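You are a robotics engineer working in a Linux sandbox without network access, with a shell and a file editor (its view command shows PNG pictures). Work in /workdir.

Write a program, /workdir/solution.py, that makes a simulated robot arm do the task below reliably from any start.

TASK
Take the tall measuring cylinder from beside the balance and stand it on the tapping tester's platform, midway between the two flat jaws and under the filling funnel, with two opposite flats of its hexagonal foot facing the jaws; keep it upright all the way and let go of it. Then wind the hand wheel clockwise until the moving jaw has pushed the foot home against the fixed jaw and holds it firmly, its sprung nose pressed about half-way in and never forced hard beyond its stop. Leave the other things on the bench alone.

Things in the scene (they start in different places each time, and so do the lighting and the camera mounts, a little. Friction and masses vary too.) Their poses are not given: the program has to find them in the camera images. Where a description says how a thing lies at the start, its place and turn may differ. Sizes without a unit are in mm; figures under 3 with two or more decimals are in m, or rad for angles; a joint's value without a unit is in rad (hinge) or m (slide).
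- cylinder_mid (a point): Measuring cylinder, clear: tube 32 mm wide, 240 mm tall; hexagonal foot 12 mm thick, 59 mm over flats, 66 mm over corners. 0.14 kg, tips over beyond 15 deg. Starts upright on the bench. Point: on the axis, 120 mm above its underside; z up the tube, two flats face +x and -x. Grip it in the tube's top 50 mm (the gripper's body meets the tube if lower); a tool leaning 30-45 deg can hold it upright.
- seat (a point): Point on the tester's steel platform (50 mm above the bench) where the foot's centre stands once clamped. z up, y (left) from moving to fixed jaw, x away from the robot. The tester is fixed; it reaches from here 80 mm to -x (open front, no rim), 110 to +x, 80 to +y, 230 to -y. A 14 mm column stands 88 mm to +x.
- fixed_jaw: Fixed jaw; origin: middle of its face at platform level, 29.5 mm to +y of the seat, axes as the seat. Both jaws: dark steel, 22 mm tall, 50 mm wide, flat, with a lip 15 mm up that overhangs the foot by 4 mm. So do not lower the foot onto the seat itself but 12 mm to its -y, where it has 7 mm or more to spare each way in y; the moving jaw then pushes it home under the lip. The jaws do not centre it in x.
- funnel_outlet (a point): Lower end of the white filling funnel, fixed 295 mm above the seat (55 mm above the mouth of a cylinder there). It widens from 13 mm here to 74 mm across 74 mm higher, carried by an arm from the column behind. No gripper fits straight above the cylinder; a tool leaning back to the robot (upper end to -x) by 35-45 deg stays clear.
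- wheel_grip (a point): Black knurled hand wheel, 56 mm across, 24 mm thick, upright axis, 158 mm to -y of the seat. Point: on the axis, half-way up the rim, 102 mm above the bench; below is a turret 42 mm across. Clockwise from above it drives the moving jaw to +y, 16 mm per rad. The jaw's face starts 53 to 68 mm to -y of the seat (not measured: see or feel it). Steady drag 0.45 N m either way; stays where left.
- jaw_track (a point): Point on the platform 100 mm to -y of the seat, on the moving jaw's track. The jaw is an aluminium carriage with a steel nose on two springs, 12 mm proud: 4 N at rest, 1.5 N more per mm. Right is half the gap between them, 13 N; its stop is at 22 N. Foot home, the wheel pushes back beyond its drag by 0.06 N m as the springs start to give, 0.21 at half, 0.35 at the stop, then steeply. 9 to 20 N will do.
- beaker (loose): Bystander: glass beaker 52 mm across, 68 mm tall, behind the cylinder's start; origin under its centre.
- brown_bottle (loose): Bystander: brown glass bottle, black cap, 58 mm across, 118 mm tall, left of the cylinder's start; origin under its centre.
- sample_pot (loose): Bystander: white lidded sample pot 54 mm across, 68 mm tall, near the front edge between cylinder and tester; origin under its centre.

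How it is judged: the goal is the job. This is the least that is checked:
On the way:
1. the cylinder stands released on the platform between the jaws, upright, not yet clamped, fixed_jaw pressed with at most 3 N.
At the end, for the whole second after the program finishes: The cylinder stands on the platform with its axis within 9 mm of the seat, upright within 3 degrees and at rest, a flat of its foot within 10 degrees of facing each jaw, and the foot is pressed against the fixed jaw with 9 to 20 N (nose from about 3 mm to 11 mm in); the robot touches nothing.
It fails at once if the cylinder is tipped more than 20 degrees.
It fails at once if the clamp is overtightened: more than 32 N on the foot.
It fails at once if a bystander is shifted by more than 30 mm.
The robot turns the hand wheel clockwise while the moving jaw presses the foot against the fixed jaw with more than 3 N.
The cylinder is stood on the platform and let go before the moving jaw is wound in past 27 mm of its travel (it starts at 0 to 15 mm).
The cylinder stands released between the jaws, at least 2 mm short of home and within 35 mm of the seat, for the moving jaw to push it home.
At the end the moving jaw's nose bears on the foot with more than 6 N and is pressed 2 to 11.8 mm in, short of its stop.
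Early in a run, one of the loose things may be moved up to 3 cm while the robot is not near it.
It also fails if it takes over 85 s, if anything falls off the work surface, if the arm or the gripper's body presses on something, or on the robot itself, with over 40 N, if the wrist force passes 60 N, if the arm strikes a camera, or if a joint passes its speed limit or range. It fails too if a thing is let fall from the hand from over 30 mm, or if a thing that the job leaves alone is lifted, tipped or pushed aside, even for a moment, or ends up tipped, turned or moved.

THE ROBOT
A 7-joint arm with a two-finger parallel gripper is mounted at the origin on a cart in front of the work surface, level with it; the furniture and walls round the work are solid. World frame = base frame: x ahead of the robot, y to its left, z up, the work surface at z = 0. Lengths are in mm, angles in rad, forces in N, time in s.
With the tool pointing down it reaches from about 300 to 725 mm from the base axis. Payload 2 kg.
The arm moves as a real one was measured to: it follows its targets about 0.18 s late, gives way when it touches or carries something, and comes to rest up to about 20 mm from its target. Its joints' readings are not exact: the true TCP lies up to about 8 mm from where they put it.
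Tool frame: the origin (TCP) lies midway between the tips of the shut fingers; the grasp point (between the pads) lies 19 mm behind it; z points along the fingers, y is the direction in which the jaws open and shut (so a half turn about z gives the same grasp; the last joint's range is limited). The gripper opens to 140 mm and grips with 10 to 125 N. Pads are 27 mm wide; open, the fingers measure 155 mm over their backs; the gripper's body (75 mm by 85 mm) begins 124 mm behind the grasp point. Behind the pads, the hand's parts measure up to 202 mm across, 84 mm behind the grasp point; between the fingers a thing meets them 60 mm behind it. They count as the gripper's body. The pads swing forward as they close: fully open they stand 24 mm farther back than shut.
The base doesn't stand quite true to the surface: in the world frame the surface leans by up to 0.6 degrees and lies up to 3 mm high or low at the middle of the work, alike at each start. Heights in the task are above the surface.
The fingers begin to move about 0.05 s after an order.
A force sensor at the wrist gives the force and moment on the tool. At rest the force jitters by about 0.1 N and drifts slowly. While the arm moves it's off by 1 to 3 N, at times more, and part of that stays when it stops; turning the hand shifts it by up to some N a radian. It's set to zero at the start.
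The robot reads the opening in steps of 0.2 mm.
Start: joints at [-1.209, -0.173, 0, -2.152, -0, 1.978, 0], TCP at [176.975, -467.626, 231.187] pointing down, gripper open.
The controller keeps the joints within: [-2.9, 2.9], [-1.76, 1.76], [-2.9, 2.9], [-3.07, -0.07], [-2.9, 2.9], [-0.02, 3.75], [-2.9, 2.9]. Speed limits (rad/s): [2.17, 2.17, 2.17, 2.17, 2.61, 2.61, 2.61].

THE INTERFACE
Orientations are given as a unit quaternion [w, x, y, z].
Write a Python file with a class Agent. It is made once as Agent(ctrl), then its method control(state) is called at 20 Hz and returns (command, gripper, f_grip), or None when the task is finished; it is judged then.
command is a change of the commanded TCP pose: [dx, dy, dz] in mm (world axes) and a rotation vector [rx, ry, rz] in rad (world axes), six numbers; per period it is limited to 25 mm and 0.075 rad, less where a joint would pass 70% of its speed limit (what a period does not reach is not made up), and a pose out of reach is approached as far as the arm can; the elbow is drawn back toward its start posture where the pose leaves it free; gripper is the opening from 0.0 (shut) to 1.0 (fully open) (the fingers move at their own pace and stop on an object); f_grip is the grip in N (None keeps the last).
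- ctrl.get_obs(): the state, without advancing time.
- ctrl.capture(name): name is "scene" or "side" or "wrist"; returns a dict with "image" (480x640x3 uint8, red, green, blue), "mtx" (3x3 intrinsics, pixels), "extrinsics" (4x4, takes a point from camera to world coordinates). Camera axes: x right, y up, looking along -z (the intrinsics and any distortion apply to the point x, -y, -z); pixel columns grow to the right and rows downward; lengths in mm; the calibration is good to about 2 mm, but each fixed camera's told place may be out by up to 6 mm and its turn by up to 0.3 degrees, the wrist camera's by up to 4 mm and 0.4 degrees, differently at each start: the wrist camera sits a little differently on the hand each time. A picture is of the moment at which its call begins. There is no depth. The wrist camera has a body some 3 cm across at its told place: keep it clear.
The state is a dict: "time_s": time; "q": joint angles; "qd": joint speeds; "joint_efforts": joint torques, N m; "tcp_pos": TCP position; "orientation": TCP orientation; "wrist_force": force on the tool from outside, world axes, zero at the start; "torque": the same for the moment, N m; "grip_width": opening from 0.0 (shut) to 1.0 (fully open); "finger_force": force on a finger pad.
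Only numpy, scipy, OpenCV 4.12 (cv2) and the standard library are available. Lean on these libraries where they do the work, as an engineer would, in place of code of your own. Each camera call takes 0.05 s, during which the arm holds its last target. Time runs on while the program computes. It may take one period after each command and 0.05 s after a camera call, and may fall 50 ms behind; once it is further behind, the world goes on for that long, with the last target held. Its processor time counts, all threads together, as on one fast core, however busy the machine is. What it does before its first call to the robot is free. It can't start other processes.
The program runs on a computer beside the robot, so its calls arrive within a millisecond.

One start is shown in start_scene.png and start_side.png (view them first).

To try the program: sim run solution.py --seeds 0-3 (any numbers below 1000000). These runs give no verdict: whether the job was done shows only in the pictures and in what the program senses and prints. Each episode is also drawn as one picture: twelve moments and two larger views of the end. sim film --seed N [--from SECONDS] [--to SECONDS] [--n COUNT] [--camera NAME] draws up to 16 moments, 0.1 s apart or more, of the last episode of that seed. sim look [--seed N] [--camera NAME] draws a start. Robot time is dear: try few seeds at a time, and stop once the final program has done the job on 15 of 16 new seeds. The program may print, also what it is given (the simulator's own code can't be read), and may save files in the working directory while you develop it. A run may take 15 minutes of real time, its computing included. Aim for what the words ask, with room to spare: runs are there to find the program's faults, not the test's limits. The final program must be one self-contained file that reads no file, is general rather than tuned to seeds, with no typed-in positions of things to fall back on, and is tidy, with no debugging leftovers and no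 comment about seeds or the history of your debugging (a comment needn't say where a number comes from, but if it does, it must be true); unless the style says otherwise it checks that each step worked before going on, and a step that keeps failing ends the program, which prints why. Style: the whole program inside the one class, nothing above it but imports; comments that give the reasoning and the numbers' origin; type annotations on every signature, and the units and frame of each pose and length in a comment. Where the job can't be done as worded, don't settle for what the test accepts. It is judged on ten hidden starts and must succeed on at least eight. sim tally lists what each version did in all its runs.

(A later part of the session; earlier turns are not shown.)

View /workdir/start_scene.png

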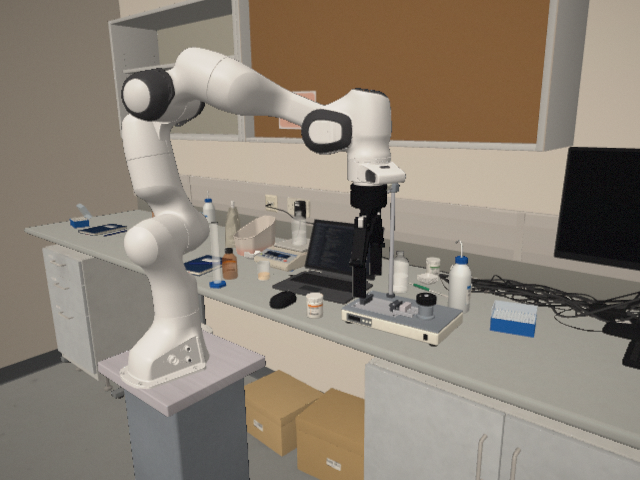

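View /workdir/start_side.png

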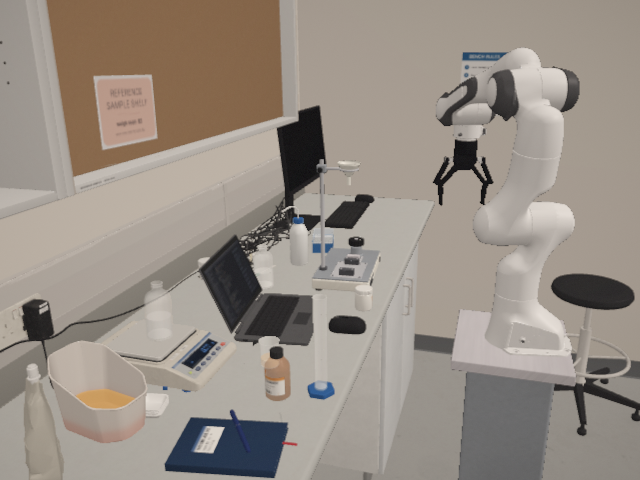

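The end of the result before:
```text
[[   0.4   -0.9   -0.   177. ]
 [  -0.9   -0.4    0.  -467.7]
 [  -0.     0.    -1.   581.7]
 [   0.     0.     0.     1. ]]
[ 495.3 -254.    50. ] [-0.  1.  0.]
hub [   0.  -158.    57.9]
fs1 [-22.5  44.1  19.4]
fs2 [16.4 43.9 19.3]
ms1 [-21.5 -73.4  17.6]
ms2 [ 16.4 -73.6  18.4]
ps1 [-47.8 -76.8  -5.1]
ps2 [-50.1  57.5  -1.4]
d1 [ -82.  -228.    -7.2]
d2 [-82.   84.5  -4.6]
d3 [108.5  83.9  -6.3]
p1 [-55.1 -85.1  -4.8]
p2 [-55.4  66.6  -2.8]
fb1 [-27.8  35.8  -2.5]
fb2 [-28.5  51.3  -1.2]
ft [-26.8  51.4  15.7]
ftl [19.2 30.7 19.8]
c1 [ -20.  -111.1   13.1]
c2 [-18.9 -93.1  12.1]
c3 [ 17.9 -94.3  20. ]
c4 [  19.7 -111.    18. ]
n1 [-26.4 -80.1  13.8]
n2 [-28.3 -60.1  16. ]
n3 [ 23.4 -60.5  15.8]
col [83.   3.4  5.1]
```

```bash
cd /workdir; cat > v.py <<'E'
import pickle,cv2,numpy as np
from kin import fk
def proj(c,p):
    T=c['extrinsics'];q=(np.asarray(p)-T[:3,3])@T[:3,:3];K=c['mtx']
    return np.stack([K[0,2]-K[0,0]*q[...,0]/q[...,2],K[1,2]+K[1,1]*q[...,1]/q[...,2]],-1)
out=[]
P,L=pickle.load(open(f'd1/0.pkl','rb'))
for n,c,s in P:
    if n=='wrist':continue
    T=fk(s['q'])[4];u=proj(c,T[:3,3]).astype(int);o=np.maximum(u-70,0);S=6
    im=cv2.resize(c['image'][o[1]:o[1]+140,o[0]:o[0]+140],(840,840),interpolation=cv2.INTER_CUBIC)
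    for y in [-50,0,50,80,110,130]:
        a=np.linspace(0,6.3,40);r=45 if y in(50,110) else 2
        p=np.c_[r*np.cos(a),0*a+y,r*np.sin(a)]@T[:3,:3].T+T[:3,3]
        cv2.polylines(im,[((proj(c,p)-o+.5)*S).astype('i4')],False,(255,0,0) if y<100 else (0,160,0),1)
    out.append(im)
cv2.imwrite('a.png',np.vstack([np.hstack(out[:2]),np.hstack(out[2:])])[...,::-1])
E
python3 v.py
```

View /workdir/a.png

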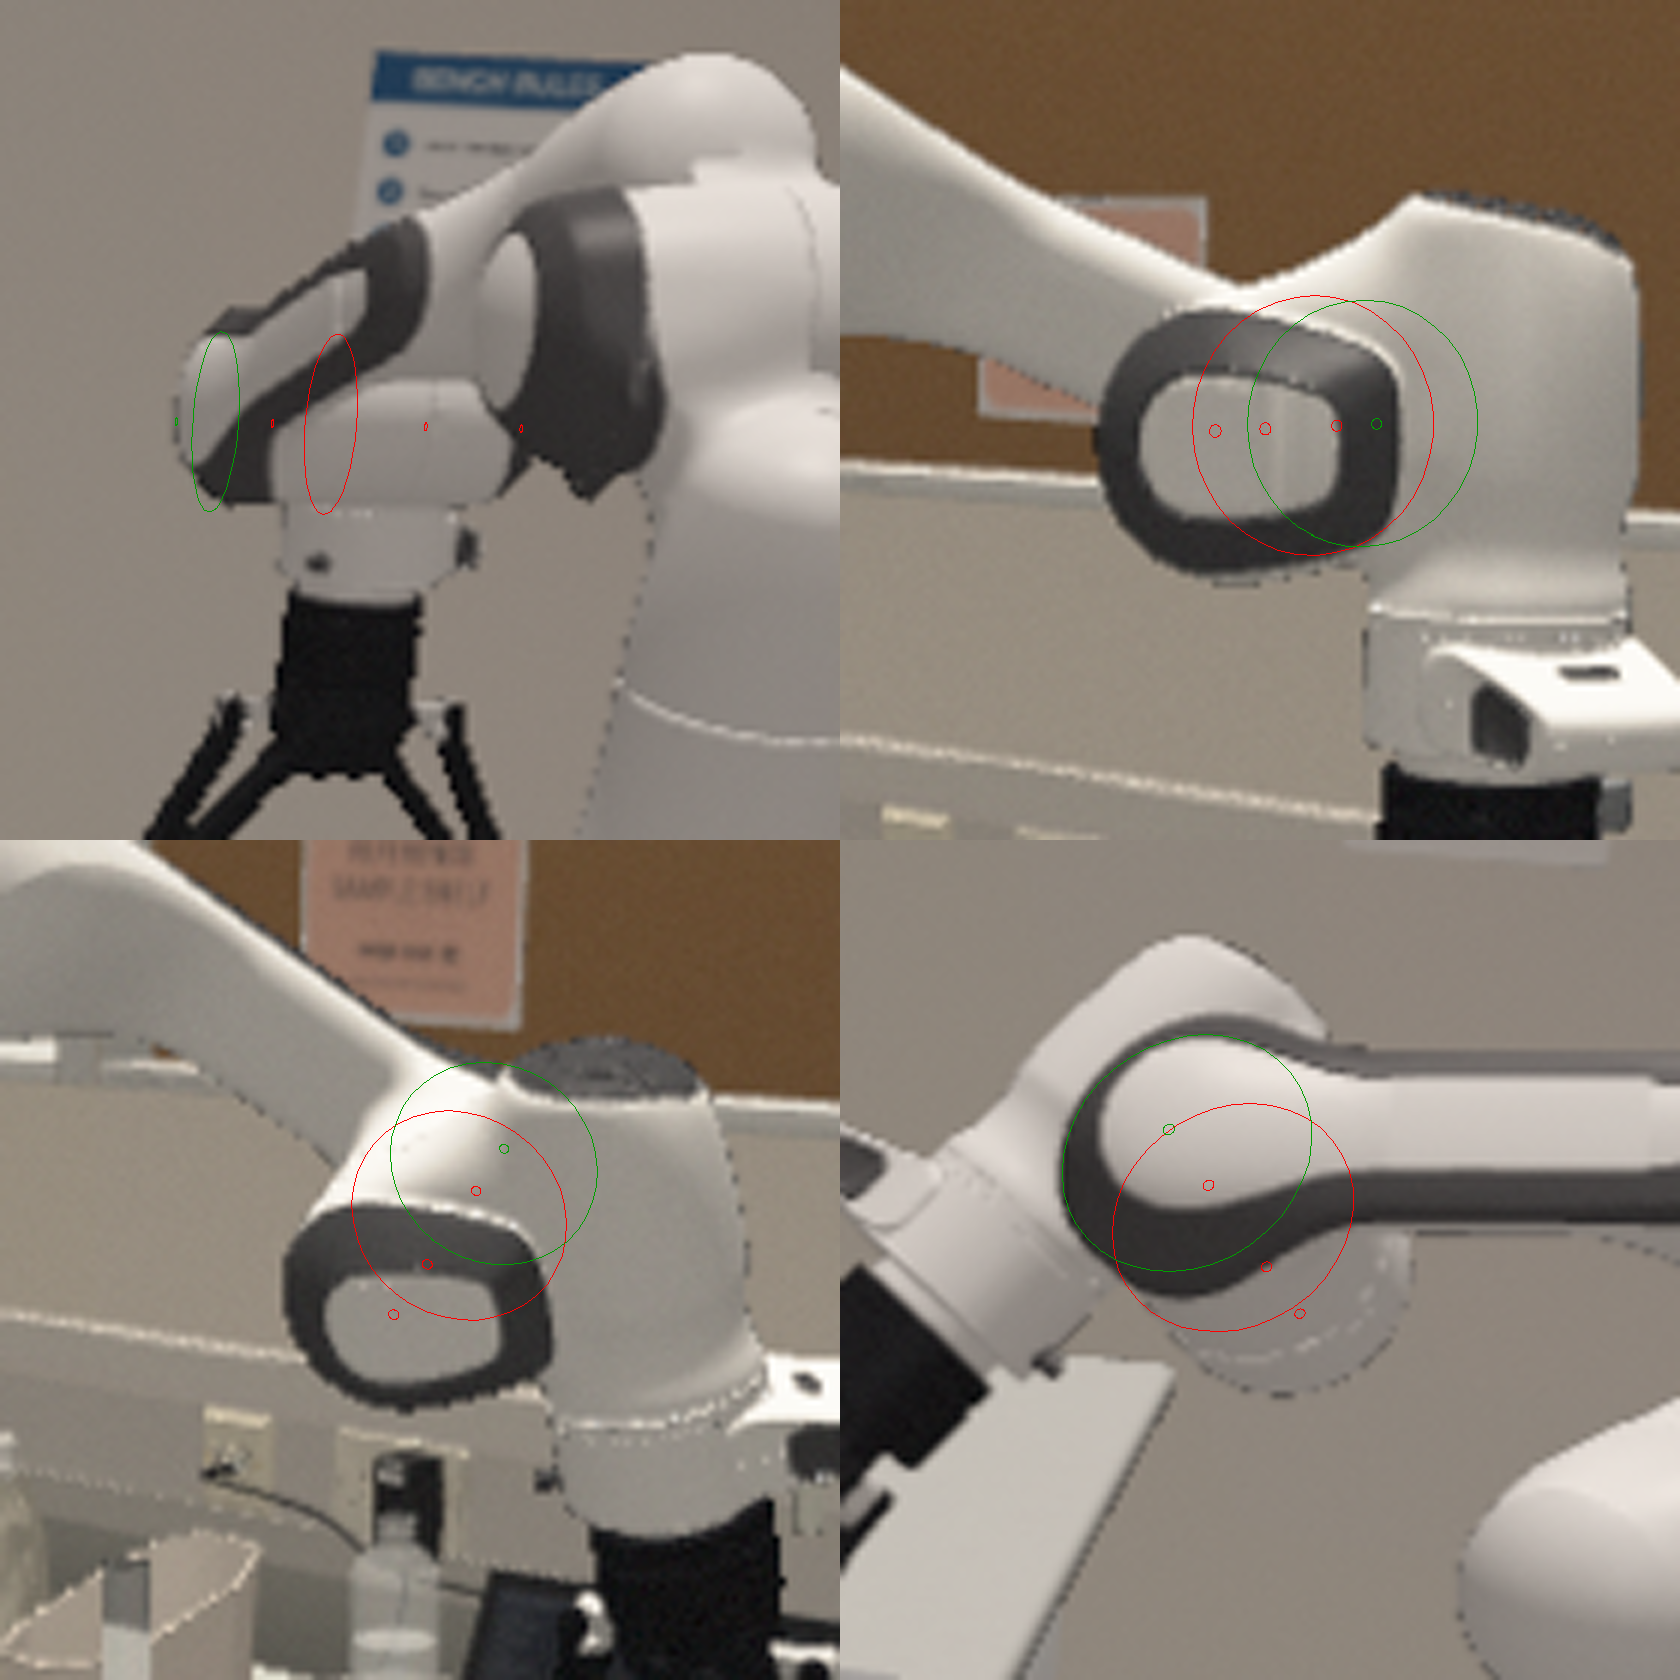

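```bash
cd /workdir; cat > clear.py <<'E'
import numpy as np
from kin import fk
from scipy.optimize import least_squares
from scipy.spatial import cKDTree
from scipy.spatial.transform import Rotation as R
np.set_printoptions(precision=0,suppress=True,linewidth=150)
def tool(az,lean): return R.from_euler('ZYX',[az,-np.radians(lean),np.pi])
def ik(p,r,q3,q0):
    def f(q):
        T=fk(q)[6];return np.r_[T[:3,3]+351.5*T[:3,2]-p,300*(R.from_matrix(T[:3,:3])*r.inv()).as_rotvec(),300*(q[2]-q3)]
    return least_squares(f,q0).x
a=np.linspace(0,2*np.pi,36);C,S=np.cos(a),np.sin(a)
l5=[np.c_[r*C,0*a+y,r*S] for y,r in[(80,46),(95,46),(110,44),(120,36),(130,15)]]
l5+=[np.c_[38*C,95+z*.13+32*S,0*a+z] for z in range(0,-200,-10)]
l5=np.vstack(l5)
l6=np.vstack([np.c_[47*C,47*S,0*a+z] for z in range(-80,56,10)]+[np.c_[88+46*C,0*a+y,46*S] for y in range(-50,82,10)])
l7=np.vstack([np.c_[45*C,45*S,0*a+z] for z in range(50,230,10)]+[np.c_[60+28*C,28*S,0*a+z]@R.from_euler('z',t).as_matrix().T for z in (60,75,90) for t in (0,.78,-.78)]+[np.c_[-81+20*C,20*S,0*a+z] for z in (110,127,145)])
fun=np.vstack([np.c_[r*C,r*S,0*a+z] for z,r in[(345,7),(365,8),(385,22),(400,44),(410,40),(420,39),(420,20)]]+[np.c_[88+15*C,15*S,0*a+z] for z in range(60,440,10)]+[np.c_[16*C,16*S,0*a+z] for z in range(60,291,10)])
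def clear(q,seat,yaw):
    F=fk(q);t=cKDTree(R.from_euler('z',yaw).apply(fun)+[*seat[:2],0])
    return min(t.query(l@T[:3,:3].T+T[:3,3])[0].min() for l,T in[(l5,F[4]),(l6,F[5]),(l7,F[6])])
if __name__=='__main__':
  for w,yaw in[((490,-420),0),((490,-420),12),((590,-350),-12),((590,-420),12),((490,-350),-12)]:
    yaw=np.radians(yaw);seat=np.array(w)+158*np.array([-np.sin(yaw),np.cos(yaw)])
    print(w,round(np.degrees(yaw)))
    for lean in[0,-10,-15,-20]:
        o=[];qq=[]
        for az in range(-20,-201,-20):
            r=tool(np.radians(az)+yaw,lean);q=ik(np.r_[w,102]+12*r.as_matrix()[:,2],r,0,[-.7,.4,0,-1.7,0,2.1,-.7-np.radians(az)])
            o.append(clear(q,seat,yaw));qq.append(q[6])
        print(lean,np.array(o),np.round(qq[-3:],2).tolist(),round(q[3],2))
E
python3 clear.py
```

```text
(490, -420) 0
0 [2. 2. 2. 2. 2. 2. 2. 2. 2. 2.] [2.08, 2.43, 2.78] -1.8
-10 [ 1.  5. 14. 18. 17. 13.  5.  3.  2.  1.] [1.88, 2.27, 2.68] -2.03
-15 [ 8. 22. 35. 46. 47. 39. 27.  8.  1.  2.] [1.76, 2.15, 2.6] -2.14
-20 [ 9. 25. 44. 63. 74. 67. 51. 27.  5.  2.] [1.63, 2.0, 2.48] -2.23
(490, -420) 12
0 [2. 2. 2. 2. 2. 2. 2. 2. 2. 2.] [1.87, 2.22, 2.57] -1.8
-10 [ 3. 13. 20. 25. 25. 18.  6.  2.  2.  2.] [1.67, 2.03, 2.43] -2.01
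-15 [ 3. 22. 31. 40. 46. 44. 28.  7.  1.  1.] [1.56, 1.91, 2.32] -2.1
-20 [ 3. 22. 33. 48. 61. 66. 53. 27.  4.  2.] [1.45, 1.77, 2.17] -2.18
(590, -350) -12
0 [3. 3. 3. 3. 3. 3. 3. 3. 3. 3.] [2.47, 2.82, 3.16] -1.6
-10 [ 2.  9. 21. 29. 33. 34. 32. 28. 26. 24.] [2.32, 2.73, 3.17] -1.89
-15 [ 8. 28. 44. 53. 56. 55. 49. 42. 41. 45.] [2.21, 2.67, 3.18] -2.01
-20 [ 9. 41. 70. 80. 82. 77. 66. 55. 53. 68.] [2.07, 2.56, 3.18] -2.12
(590, -420) 12
0 [2. 2. 2. 2. 2. 2. 2. 2. 2. 2.] [1.96, 2.31, 2.66] -1.39
-10 [ 0.  3.  9. 16. 19. 13.  4.  4.  1.  1.] [1.8, 2.16, 2.56] -1.68
-15 [ 3.  1.  2. 14. 37. 40. 26.  8.  2.  2.] [1.7, 2.06, 2.48] -1.8
-20 [ 1.  1.  3. 22. 44. 62. 50. 27.  2.  1.] [1.6, 1.94, 2.36] -1.9
(490, -350) -12
0 [3. 3. 3. 3. 3. 3. 3. 3. 3. 3.] [2.38, 2.73, 3.08] -1.98
-10 [ 1.  6. 16. 22. 25. 24. 21. 17. 13. 13.] [2.19, 2.61, 3.06] -2.21
-15 [ 6. 27. 41. 49. 50. 45. 38. 29. 25. 30.] [2.06, 2.51, 3.04] -2.32
-20 [23. 48. 68. 77. 78. 70. 56. 42. 33. 50.] [1.9, 2.37, 3.01] -2.42
```

```bash
cd /workdir; cat > vis.py <<'E'
from collections import deque
from collections.abc import Callable, Generator
from itertools import product
from typing import Any

import cv2
import numpy as np
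from scipy.ndimage import map_coordinates
from scipy.optimize import least_squares
from scipy.spatial.transform import Rotation


class Agent:
    DECK = (-80.0, 110.0, -230.0, 80.0, -2.0)
    PLATE = (-53.0, 53.0, -87.0, 63.0, 0.0)
    JAW_BACK = 46.0
    WHEEL = np.array([0.0, -158.0, 52.0])

    @staticmethod
    def to_world(pose, points):
        return np.asarray(points, float) @ Rotation.from_euler("xyz", pose[3:]).as_matrix().T + pose[:3]

    @staticmethod
    def to_body(pose, points):
        return (points - pose[:3]) @ Rotation.from_euler("xyz", pose[3:]).as_matrix()

    @staticmethod
    def project(shot, points):
        mtx, mount = shot["mtx"], shot["extrinsics"]
        seen = (points - mount[:3, 3]) @ mount[:3, :3] * [1, -1, -1]
        return seen[..., :2] / seen[..., 2:] * mtx.diagonal()[:2] + mtx[:2, 2]

    @staticmethod
    def sight(shot, pixel):
        ray = shot["extrinsics"][:3, :3] @ (np.linalg.solve(shot["mtx"], [*pixel, 1.0]) * [1, -1, -1])
        return shot["extrinsics"][:3, 3], ray / np.linalg.norm(ray)

    @staticmethod
    def sample(image, pixels):
        return map_coordinates(image, [pixels[..., 1], pixels[..., 0]], order=1, cval=np.nan)

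    def blobs(self, shot, masks, height, width):
        found = []
        for mask in masks:
            _, _, stats, centres = cv2.connectedComponentsWithStats(mask.astype(np.uint8))
            for (_, _, w, h, area), centre in zip(stats[1:], centres[1:]):
                if area < 25 or area < 0.4 * w * h:
                    continue
                eye, ray = self.sight(shot, centre)
                reach = (height - eye[2]) / ray[2]
                depth = -reach * ray @ shot["extrinsics"][:3, 2]
                spot = eye + reach * ray
                size = w * depth / shot["mtx"][0, 0]
                if reach > 0 and 0.6 < size / width < 1.4 and h < 1.4 * w and 300 < np.hypot(*spot[:2]) < 850:
                    found.append((spot, ray, size))
        return found

    @staticmethod
    def blue_masks(shot):
        hsv = cv2.cvtColor(shot["image"], cv2.COLOR_RGB2HSV)
        return [cv2.inRange(hsv, (98, s, 45), (120, 255, 255)) for s in (70, 100, 130)]

    @staticmethod
    def dark_masks(shot):
        value = shot["image"].max(axis=2)
        return [value < v for v in (30, 40, 50, 62, 75, 90)]

    def spot(self, shots, masks, height, width):
        best, best_cost = None, 6.0
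        views = [self.blobs(shot, masks(shot), height, width) for shot in shots]
        for pair in product(*views):
            across = [np.eye(3) - np.outer(ray, ray) for _, ray, _ in pair]
            point = np.linalg.solve(sum(across), sum(a @ b[0] for a, b in zip(across, pair)))
            miss = np.linalg.norm(across[0] @ (point - pair[0][0]))
            cost = (miss / 8) ** 2 + ((point[2] - height) / 12) ** 2 + sum(((b[2] / width - 1) / 0.25) ** 2 for b in pair)
            if cost < best_cost:
                best, best_cost = np.array([*point[:2], height]), cost
        self.cost = best_cost
        return best

    def silhouette(self, shot, pose, corners):
        pixels = self.project(shot, self.to_world(pose, corners)).astype(np.float32)
        ring = corners[cv2.convexHull(pixels, clockwise=True, returnPoints=False).ravel()]
        return np.stack([ring, np.roll(ring, -1, axis=0)], axis=1)

    def foot_outline(self, shot, pose):
        angles = np.arange(6) * np.pi / 3
        corners = np.array([[34.06 * np.cos(a), 34.06 * np.sin(a), z] for a in angles for z in (0, 12)])
        edges = self.silhouette(shot, pose, corners)
        return edges[edges[:, 0, 2] == edges[:, 1, 2]]

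    def tester_outline(self, shot, pose):
        x0, x1, y0, y1, z = self.DECK
        deck = self.silhouette(shot, pose, np.array(list(product((x0, x1), (y0, y1), (z, z - 2)))))
        x0, x1, y0, y1, z = self.PLATE
        plate = self.silhouette(shot, pose, np.array(list(product((x0, x1), (y0, y1), (z,)))))[:, ::-1]
        profile = [(29.5, 0), (25.5, 15), (25.5, 22), (self.JAW_BACK, 22), (self.JAW_BACK, 0)]
        jaw = self.silhouette(shot, pose, np.array([(x, y, z) for x in (-25, 25) for y, z in profile], float))
        return np.concatenate([deck, plate, jaw])

    def stations(self, shot, pose, edges):
        points, normals = [], []
        for start, end in edges:
            length = np.linalg.norm(end - start)
            along = np.diff(self.project(shot, self.to_world(pose, [start, end])), axis=0)[0]
            if length < 14:
                continue
            for share in np.linspace(0.15, 0.85, int(1.6 * np.sqrt(length))):
                points.append(start + share * (end - start))
                normals.append(np.array([-along[1], along[0]]) / np.linalg.norm(along))
        return np.array(points), np.array(normals)

    def search(self, shot, outline, pose, pivot, shifts, turns):
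        red = cv2.GaussianBlur(shot["image"][..., 0].astype(np.float32), (0, 0), 1.5)
        offsets = np.array([(x, y, 0.0) for x in shifts for y in shifts])
        best, best_score = pose, -np.inf
        for turn in turns:
            trial = pose + [0, 0, 0, 0, 0, turn]
            trial[:3] += self.to_world(pose, pivot) - self.to_world(trial, pivot)
            points, normals = self.stations(shot, trial, outline(shot, trial))
            pixels = self.project(shot, self.to_world(trial, points) + offsets[:, None])
            step = self.sample(red, pixels + 2 * normals) - self.sample(red, pixels - 2 * normals)
            score = np.tanh(np.nan_to_num(step) / 15).mean(axis=1)
            if score.max() > best_score:
                best, best_score = trial + np.r_[offsets[score.argmax()], 0, 0, 0], score.max()
        self.score = best_score
        return best

    def trace(self, red, pixels, normals, reach):
        steps = np.arange(-reach, reach + 0.1, 0.25)
        line = pixels[:, None] + steps[:, None] * normals[:, None]
        rise = np.nan_to_num(self.sample(red, line + normals[:, None]) - self.sample(red, line - normals[:, None]))
        peak = rise.argmax(axis=1)
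        near = np.abs(steps - steps[peak][:, None]) <= 1.0
        weight = near * np.maximum(rise - 0.6 * rise.max(axis=1, keepdims=True), 1e-9)
        found = (rise.max(axis=1) > 6) & (peak > 0) & (peak < len(steps) - 1)
        return pixels + (weight @ steps / weight.sum(axis=1))[:, None] * normals, found

    def fit(self, shot, outline, guess, doubt, reaches=(6, 3, 2)):
        red = cv2.GaussianBlur(shot["image"][..., 0].astype(np.float32), (0, 0), 0.6)
        pose = guess
        for reach in reaches:
            points, normals = self.stations(shot, pose, outline(shot, pose))
            pixels = self.project(shot, self.to_world(pose, points))
            edge, found = self.trace(red, pixels, normals, reach)

            def misfit(trial):
                gap = ((self.project(shot, self.to_world(trial, points)) - edge) * normals).sum(axis=1)[found]
                return np.r_[np.arctan(gap / (reach / 3)) * reach / 3, 0.7 * (trial - guess) / doubt]

            result = least_squares(misfit, pose, x_scale=[1, 1, 1, .01, .01, .01], max_nfev=12)
            pose = result.x
        self.dbg = (pixels, edge, found, result.fun[:-6], points, normals)
        return pose, (np.abs(result.fun[:-6]) < 0.6).sum() / len(points)
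E
cat > v.py <<'E'
import pickle,cv2,numpy as np,time
from vis import Agent
np.set_printoptions(precision=1,suppress=True,linewidth=150)
A=Agent();ims=[]
def draw(c,box,S):
    x,y,w,h=box;im=cv2.resize(c['image'][y:y+h,x:x+w],None,fx=S,fy=S,interpolation=cv2.INTER_CUBIC)
    for p,e,f in zip(*A.dbg[:3]):
        cv2.circle(im,tuple(((p-[x,y]+.5)*S).astype(int)),2,(255,0,0),-1)
        if f:cv2.circle(im,tuple(((e-[x,y]+.5)*S).astype(int)),1,(0,255,0),-1)
    return im
D=np.array([1,1,1,57.3,57.3,57.3]);fs=[];out=[]
for k in range(6):
    P,L=pickle.load(open(f'd1/{k}.pkl','rb'));sh=[P[0][1],P[1][1]]
    t=time.time();f=A.spot(sh,A.blue_masks,6,64);c1=A.cost;w=A.spot(sh,A.dark_masks,102,56);print(k,f,w,c1,A.cost,time.time()-t)
    W=[c for n,c,s in P if n=='wrist']
    for c in W[:2]:
        t=time.time();p=A.search(c,A.tester_outline,np.r_[w-A.WHEEL,0,0,0],A.WHEEL,np.arange(-20,21,4),np.radians(np.arange(-30,31,2)))
        p2,s=A.fit(c,A.tester_outline,p,np.array([15,15,5,.012,.012,.1]));print('  T',p*D,round(A.score,2),p2*D,round(s,2),round(time.time()-t,2));out.append((c,p2))
        if k<2:ims.append(draw(c,(100,110,420,290),2.2))
    for c in W[2:]:
        b=min(A.blobs(c,A.blue_masks(c),6,64),key=lambda b:np.linalg.norm(b[0]-f))[0]
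        p=A.search(c,A.foot_outline,np.r_[b[:2],0,0,0,0],np.zeros(3),np.arange(-6,7,2),np.radians(np.arange(0,60,6)))
        p2,s=A.fit(c,A.foot_outline,p,np.array([15,15,5,.005,.005,.3]));print('  F',p*D,round(A.score,2),p2*D,round(s,2))
        u=A.project(c,p2[:3]).astype(int);fs.append(draw(c,(u[0]-44,u[1]-44,88,88),3.5))
pickle.dump(out,open('fits.pkl','wb'))
cv2.imwrite('a.png',np.vstack([np.hstack(ims[:2]),np.hstack(ims[2:]),np.hstack(fs[:6]),np.hstack(fs[6:])])[...,::-1])
E
python3 v.py
```

View /workdir/a.png

```text
0 [515.7 299.3   6. ] [ 489.8 -403.5  102. ] 0.39107240672995724 0.23721208169131516 0.06467604637145996
  T [ 488.2 -253.6   50.     0.     0.     2. ] 0.67 [ 490.1 -250.2   49.5   -0.4    0.4    1. ] 0.65 0.39
  T [ 489.8 -249.5   50.     0.     0.     0. ] 0.82 [ 490.2 -249.9   47.3   -0.6    0.4    0.4] 0.78 0.17
  F [542.  292.9   0.    0.    0.   48. ] 1.0 [545.5 292.1  -2.1   0.    0.   47.8] 1.0
  F [543.8 295.7   0.    0.    0.   48. ] 1.0 [545.7 293.8   0.3   0.    0.   48.1] 1.0
1 [575.1 282.    6. ] [ 593.1 -391.9  102. ] 1.605249225957424 1.448302590373539 0.05560803413391113
  T [ 619.1 -239.5   50.     0.     0.    -8. ] 0.7 [ 617.2 -237.9   50.9   -0.8    0.1   -8.2] 0.67 0.4
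  T [ 619.1 -239.5   50.     0.     0.    -8. ] 0.8 [ 617.6 -238.4   51.2   -0.8    0.    -8.6] 0.78 0.39
  F [591.  270.2   0.    0.    0.   36. ] 0.99 [590.7 268.8   3.1  -0.    0.   37.1] 1.0
  F [590.8 272.1   0.    0.    0.   36. ] 0.98 [589.7 270.5   4.5   0.    0.   37.2] 1.0
2 [508.6 345.3   6. ] [ 556.2 -368.9  102. ] 0.3004683816327555 0.09243097834573118 0.0529170036315918
  T [ 542.3 -216.5   50.     0.     0.     8. ] 0.68 [ 545.2 -214.4   48.3   -0.9    0.2    6.7] 0.72 0.26
  T [ 543.7 -215.8   50.     0.     0.     6. ] 0.85 [ 543.9 -215.1   50.4   -0.4    0.2    6.7] 0.78 0.32
  F [544.4 337.9   0.    0.    0.   18. ] 0.99 [542.3 336.2   3.2  -0.    0.   18.7] 1.0
  F [547.1 340.1   0.    0.    0.   18. ] 0.99 [542.  338.2   5.3  -0.    0.   18.5] 1.0
3 [443.8 394.1   6. ] [ 603.9 -384.1  102. ] 0.08886340857236939 0.6435448375933168 0.04987740516662598
  T [ 620.5 -243.    50.     0.     0.    -6. ] 0.73 [ 620.6 -241.4   48.6   -0.6    0.2   -7.3] 0.74 0.34
  T [ 620.5 -243.    50.     0.     0.    -6. ] 0.8 [ 620.6 -240.7   49.8   -0.2    0.1   -7.1] 0.8 0.26
  F [460.7 395.1   0.    0.    0.    6. ] 0.99 [461.7 394.9  -0.1  -0.    0.    5.8] 1.0
  F [462.4 398.1   0.    0.    0.    6. ] 0.99 [461.6 396.5   2.8   0.    0.    6. ] 1.0
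4 [541.4 348.    6. ] [ 602.7 -382.6  102. ] 0.08687084674824153 0.5593639490576899 0.04506993293762207
  T [ 619.2 -237.5   50.     0.     0.    -6. ] 0.64 [ 622.5 -234.5   45.2   -0.8    0.    -7.1] 0.74 0.4
  T [ 619.2 -233.5   50.     0.     0.    -6. ] 0.83 [ 625.1 -234.9   45.6   -0.7   -0.1   -7.3] 0.82 0.38
  F [572.3 340.9   0.    0.    0.   12. ] 1.0 [574.  340.9  -0.8  -0.    0.    9.6] 1.0
  F [572.1 344.5   0.    0.    0.    6. ] 1.0 [572.9 342.3   0.5   0.    0.    9.7] 1.0
5 [548.9 334.3   6. ] [ 539.9 -431.9  102. ] 0.0978744366624032 0.31573554191283837 0.05872845649719238
  T [ 546.9 -282.3   50.     0.     0.    -4. ] 0.77 [ 548.8 -281.3   44.5   -0.6    0.4   -4.2] 0.77 0.39
  T [ 542.9 -282.3   50.     0.     0.    -4. ] 0.79 [ 550.5 -280.8   42.3   -0.4    0.3   -4.3] 0.82 0.39
  F [529.7 345.    0.    0.    0.   54. ] 1.0 [531.  346.4  -2.5   0.    0.   56.2] 1.0
  F [529.8 348.9   0.    0.    0.   54. ] 1.0 [530.3 347.8  -0.7   0.    0.   56.2] 1.0
```

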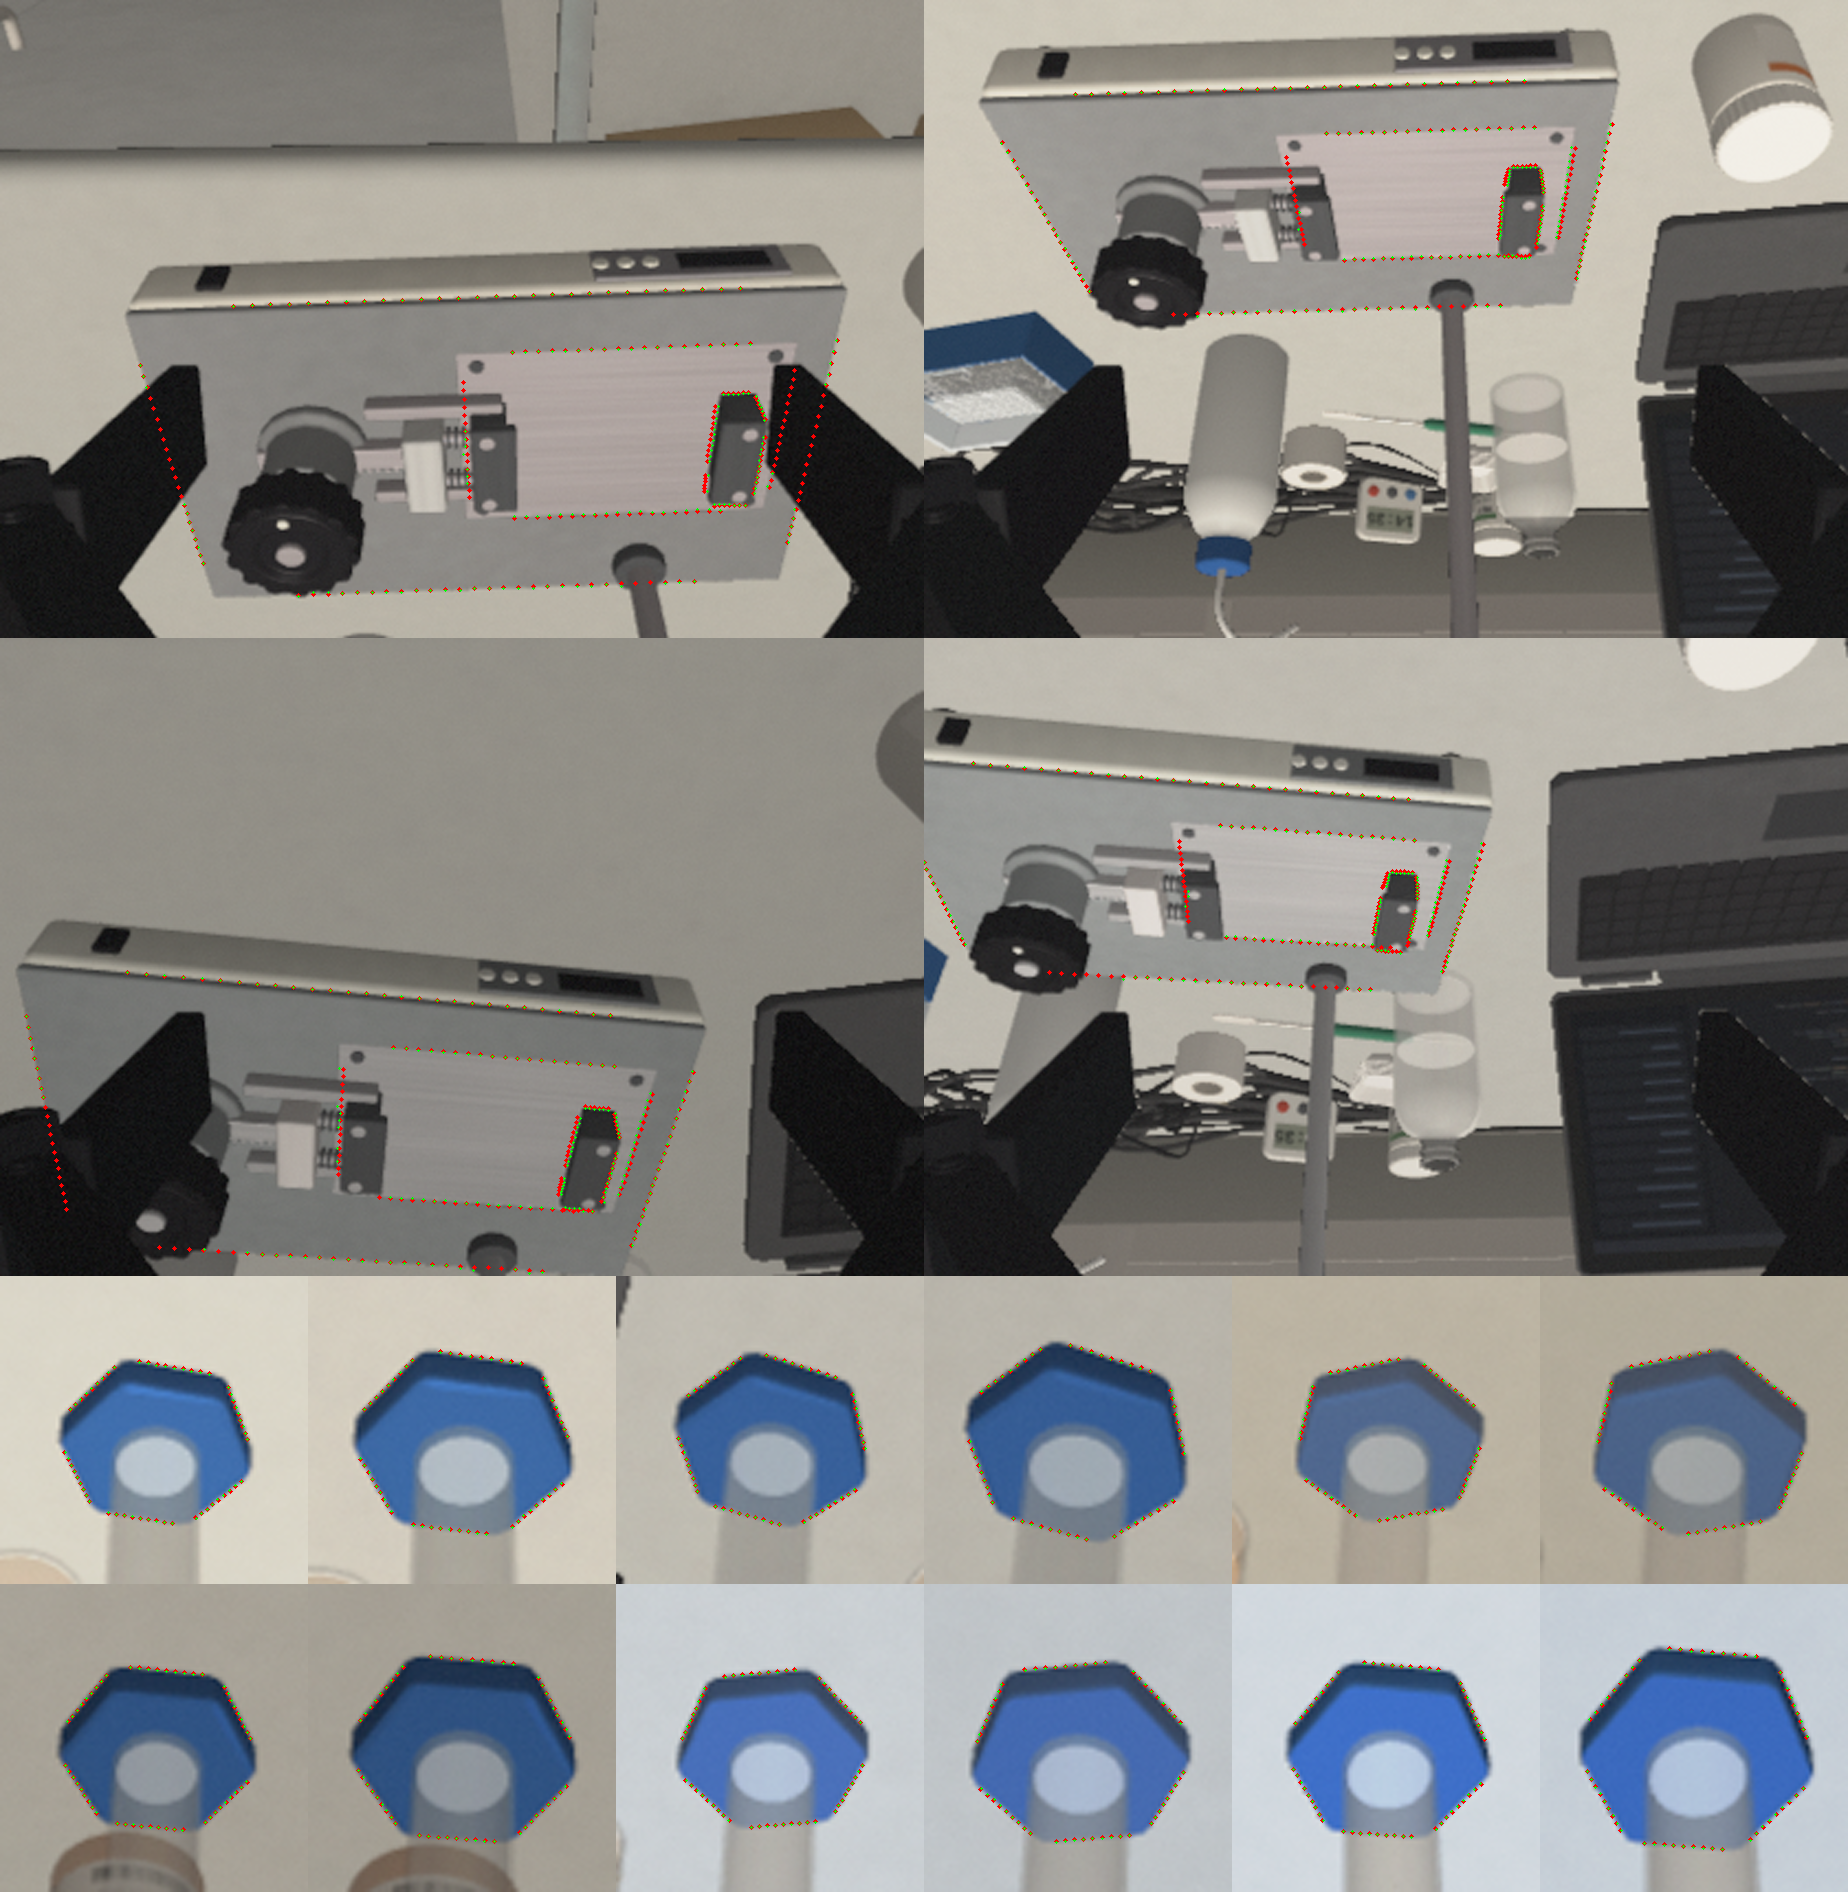

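```bash
cd /workdir; cat > cal.py <<'E'
import pickle,cv2,numpy as np
from vis import Agent
from scipy.optimize import least_squares
np.set_printoptions(precision=2,suppress=True,linewidth=150)
A=Agent();out=pickle.load(open('fits.pkl','rb'))
def segs(m,cy):
    dx0,dx1,dy0,dy1,dz,px0,px1,py0,py1,jb,fz,pz=m
    S=[[(dx0,dy0,fz),(dx0,dy1,fz)],[(dx0,dy1,dz),(dx1,dy1,dz)],[(dx1,dy1,dz),(dx1,dy0,dz)],[(dx1,dy0,dz),(dx0,dy0,dz)],
       [(px0,py1,pz),(px0,py0,pz)],[(px1,py1,pz),(px0,py1,pz)],[(px1,py0,pz),(px1,py1,pz)],[(px0,py0,pz),(px0+18,py0,pz)],
       [(-25,29.5,0),(-25,jb,0)],[(-25,jb,22),(25,jb,22)],[(25,jb,22),(25,25.5,22)],[(25,25.5,15),(-25,25.5,15)] if cy>-40 else [(25,29.5,0),(-25,29.5,0)]]
    return np.array(S,float)[:,::-1]
m=np.array([-80,110,-230,80,-1,-53,53,-88,62,45.5,-4,0.]);m0=m.copy();poses=np.array([p for c,p in out])
sh=np.linspace(.12,.88,14)[:,None]
def pts(m,cy): S=segs(m,cy);return (S[:,None,0]*(1-sh)+S[:,None,1]*sh).reshape(-1,3)
for it in range(4):
    obs=[]
    for (c,_),p in zip(out,poses):
        cy=A.to_body(p,c['extrinsics'][:3,3])[1];S=A.project(c,A.to_world(p,segs(m,cy)));t=S[:,1]-S[:,0];n=np.repeat(np.c_[-t[:,1],t[:,0]]/np.linalg.norm(t,axis=1)[:,None],14,0)
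        red=cv2.GaussianBlur(c['image'][...,0].astype('f4'),(0,0),.6);e,f=A.trace(red,A.project(c,A.to_world(p,pts(m,cy))),n,3);obs.append((c,cy,e,f,n))
    def res(x,raw=False):
        m=x[:12];P=x[12:].reshape(-1,6);r=[((A.project(c,A.to_world(p,pts(m,cy)))-e)*n).sum(1)*f for (c,cy,e,f,n),p in zip(obs,P)]
        if raw:return np.array(r)
        return np.r_[np.arctan(np.concatenate(r)*2),(P[:,2]-50)/3,P[:,3]/.01,P[:,4]/.01,(m-m0)/[1,1,1,1,2,5,5,5,5,5,3,.01]]
    x=least_squares(res,np.r_[m,poses.ravel()],x_scale='jac',max_nfev=15).x;m=x[:12];poses=x[12:].reshape(-1,6);print(m)
r=res(x,True).reshape(12,12,14);print(np.median(r,2));print(np.mean([o[3] for o in obs],0).reshape(12,14).mean(1));print(poses*[1,1,1,57,57,57],[round(o[1]) for o in obs])
ims=[]
for (c,_),p in list(zip(out,poses))[:6]:
    Y,X=np.meshgrid(np.arange(-130,60,.1),np.arange(-30,30,.1));im=cv2.remap(c['image'],A.project(c,A.to_world(p,np.dstack([X,Y,0*X+22]))).astype('f4'),None,cv2.INTER_CUBIC)
    im[290:310,::100]=(255,0,0);im[50,:]=im[550,:]=(0,255,0);ims.append(cv2.resize(im,None,fx=.5,fy=.5,interpolation=cv2.INTER_AREA))
cv2.imwrite('a.png',np.vstack([np.hstack(ims[i:i+2]) for i in (0,2,4)])[...,::-1])
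E
python3 cal.py
```

View /workdir/a.png

```text
[ -80.39  110.54 -233.71   78.65   -1.5   -53.7    52.26  -91.33   60.91   45.57   -4.98   -0.  ]
[ -80.42  110.55 -233.71   78.63   -1.49  -53.71   52.27  -91.35   60.9    45.56   -4.96   -0.  ]
[ -80.42  110.56 -233.71   78.63   -1.5   -53.71   52.27  -91.35   60.9    45.56   -4.95   -0.  ]
[ -80.42  110.55 -233.71   78.63   -1.49  -53.71   52.27  -91.35   60.9    45.56   -4.95   -0.  ]
[[-0.05  0.    0.08  0.   -0.21  0.   -0.   -0.05 -0.02  0.36  0.31  0.27]
 [-0.03 -0.08  0.02 -0.01 -0.07 -0.09 -0.11 -0.03  0.16 -0.09  0.09 -0.12]
 [-0.04 -0.05 -0.01  0.   -0.05 -0.05  0.   -0.07  0.14  0.21  0.51  0.2 ]
 [-0.02 -0.1   0.   -0.06  0.04 -0.03  0.06 -0.08  0.2  -0.03  0.15 -0.08]
 [ 0.    0.   -0.03  0.   -0.06 -0.12 -0.01  0.02 -0.02 -0.21  0.41 -0.14]
 [ 0.05 -0.26 -0.02  0.   -0.01 -0.61 -0.01 -0.01  0.04 -0.21  0.01 -1.11]
 [-0.01  0.03  0.01  0.    0.03  0.06 -0.01 -0.03  0.18  0.17  0.64  0.18]
 [ 0.05 -0.03  0.   -0.09  0.12  0.09  0.   -0.12  0.23  0.    0.08 -0.23]
 [ 0.01  0.1  -0.02  0.    0.01  0.11  0.09  0.06  0.09  0.13  0.59  0.19]
 [-0.02  0.15  0.01  0.01  0.08  0.07  0.08  0.06  0.12 -0.11  0.23 -0.08]
 [ 0.05  0.12  0.03  0.    0.02  0.1   0.08  0.06  0.06  0.04  0.51  0.2 ]
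 [ 0.03  0.07  0.    0.03  0.1   0.14  0.    0.02  0.14 -0.1   0.04 -0.18]]
[1.   0.92 0.84 0.72 1.   0.95 0.88 1.   1.   0.93 0.74 1.  ]
[[ 493.1  -247.93   46.43   -0.23    0.47    1.09]
 [ 493.   -248.9    45.29   -0.05    0.47    0.88]
 [ 620.84 -236.46   48.04   -0.47    0.11   -7.92]
 [ 620.97 -237.74   49.11   -0.27    0.22   -8.11]
 [ 546.71 -213.5    47.03   -0.1     0.32    7.18]
 [ 546.19 -213.94   48.57    0.03    0.41    7.1 ]
 [ 623.38 -240.14   46.52    0.03    0.25   -6.81]
 [ 624.2  -239.78   47.53    0.17    0.2    -6.84]
 [ 625.18 -233.42   43.23   -0.12    0.12   -6.6 ]
 [ 627.52 -234.17   44.32    0.07    0.11   -6.64]
 [ 551.2  -280.05   42.59    0.17    0.4    -3.59]
 [ 552.47 -280.01   41.27    0.35    0.47   -3.65]] [-77, -15, -62, -15, -18, 49, -58, -10, -63, -14, -55, -2]
```

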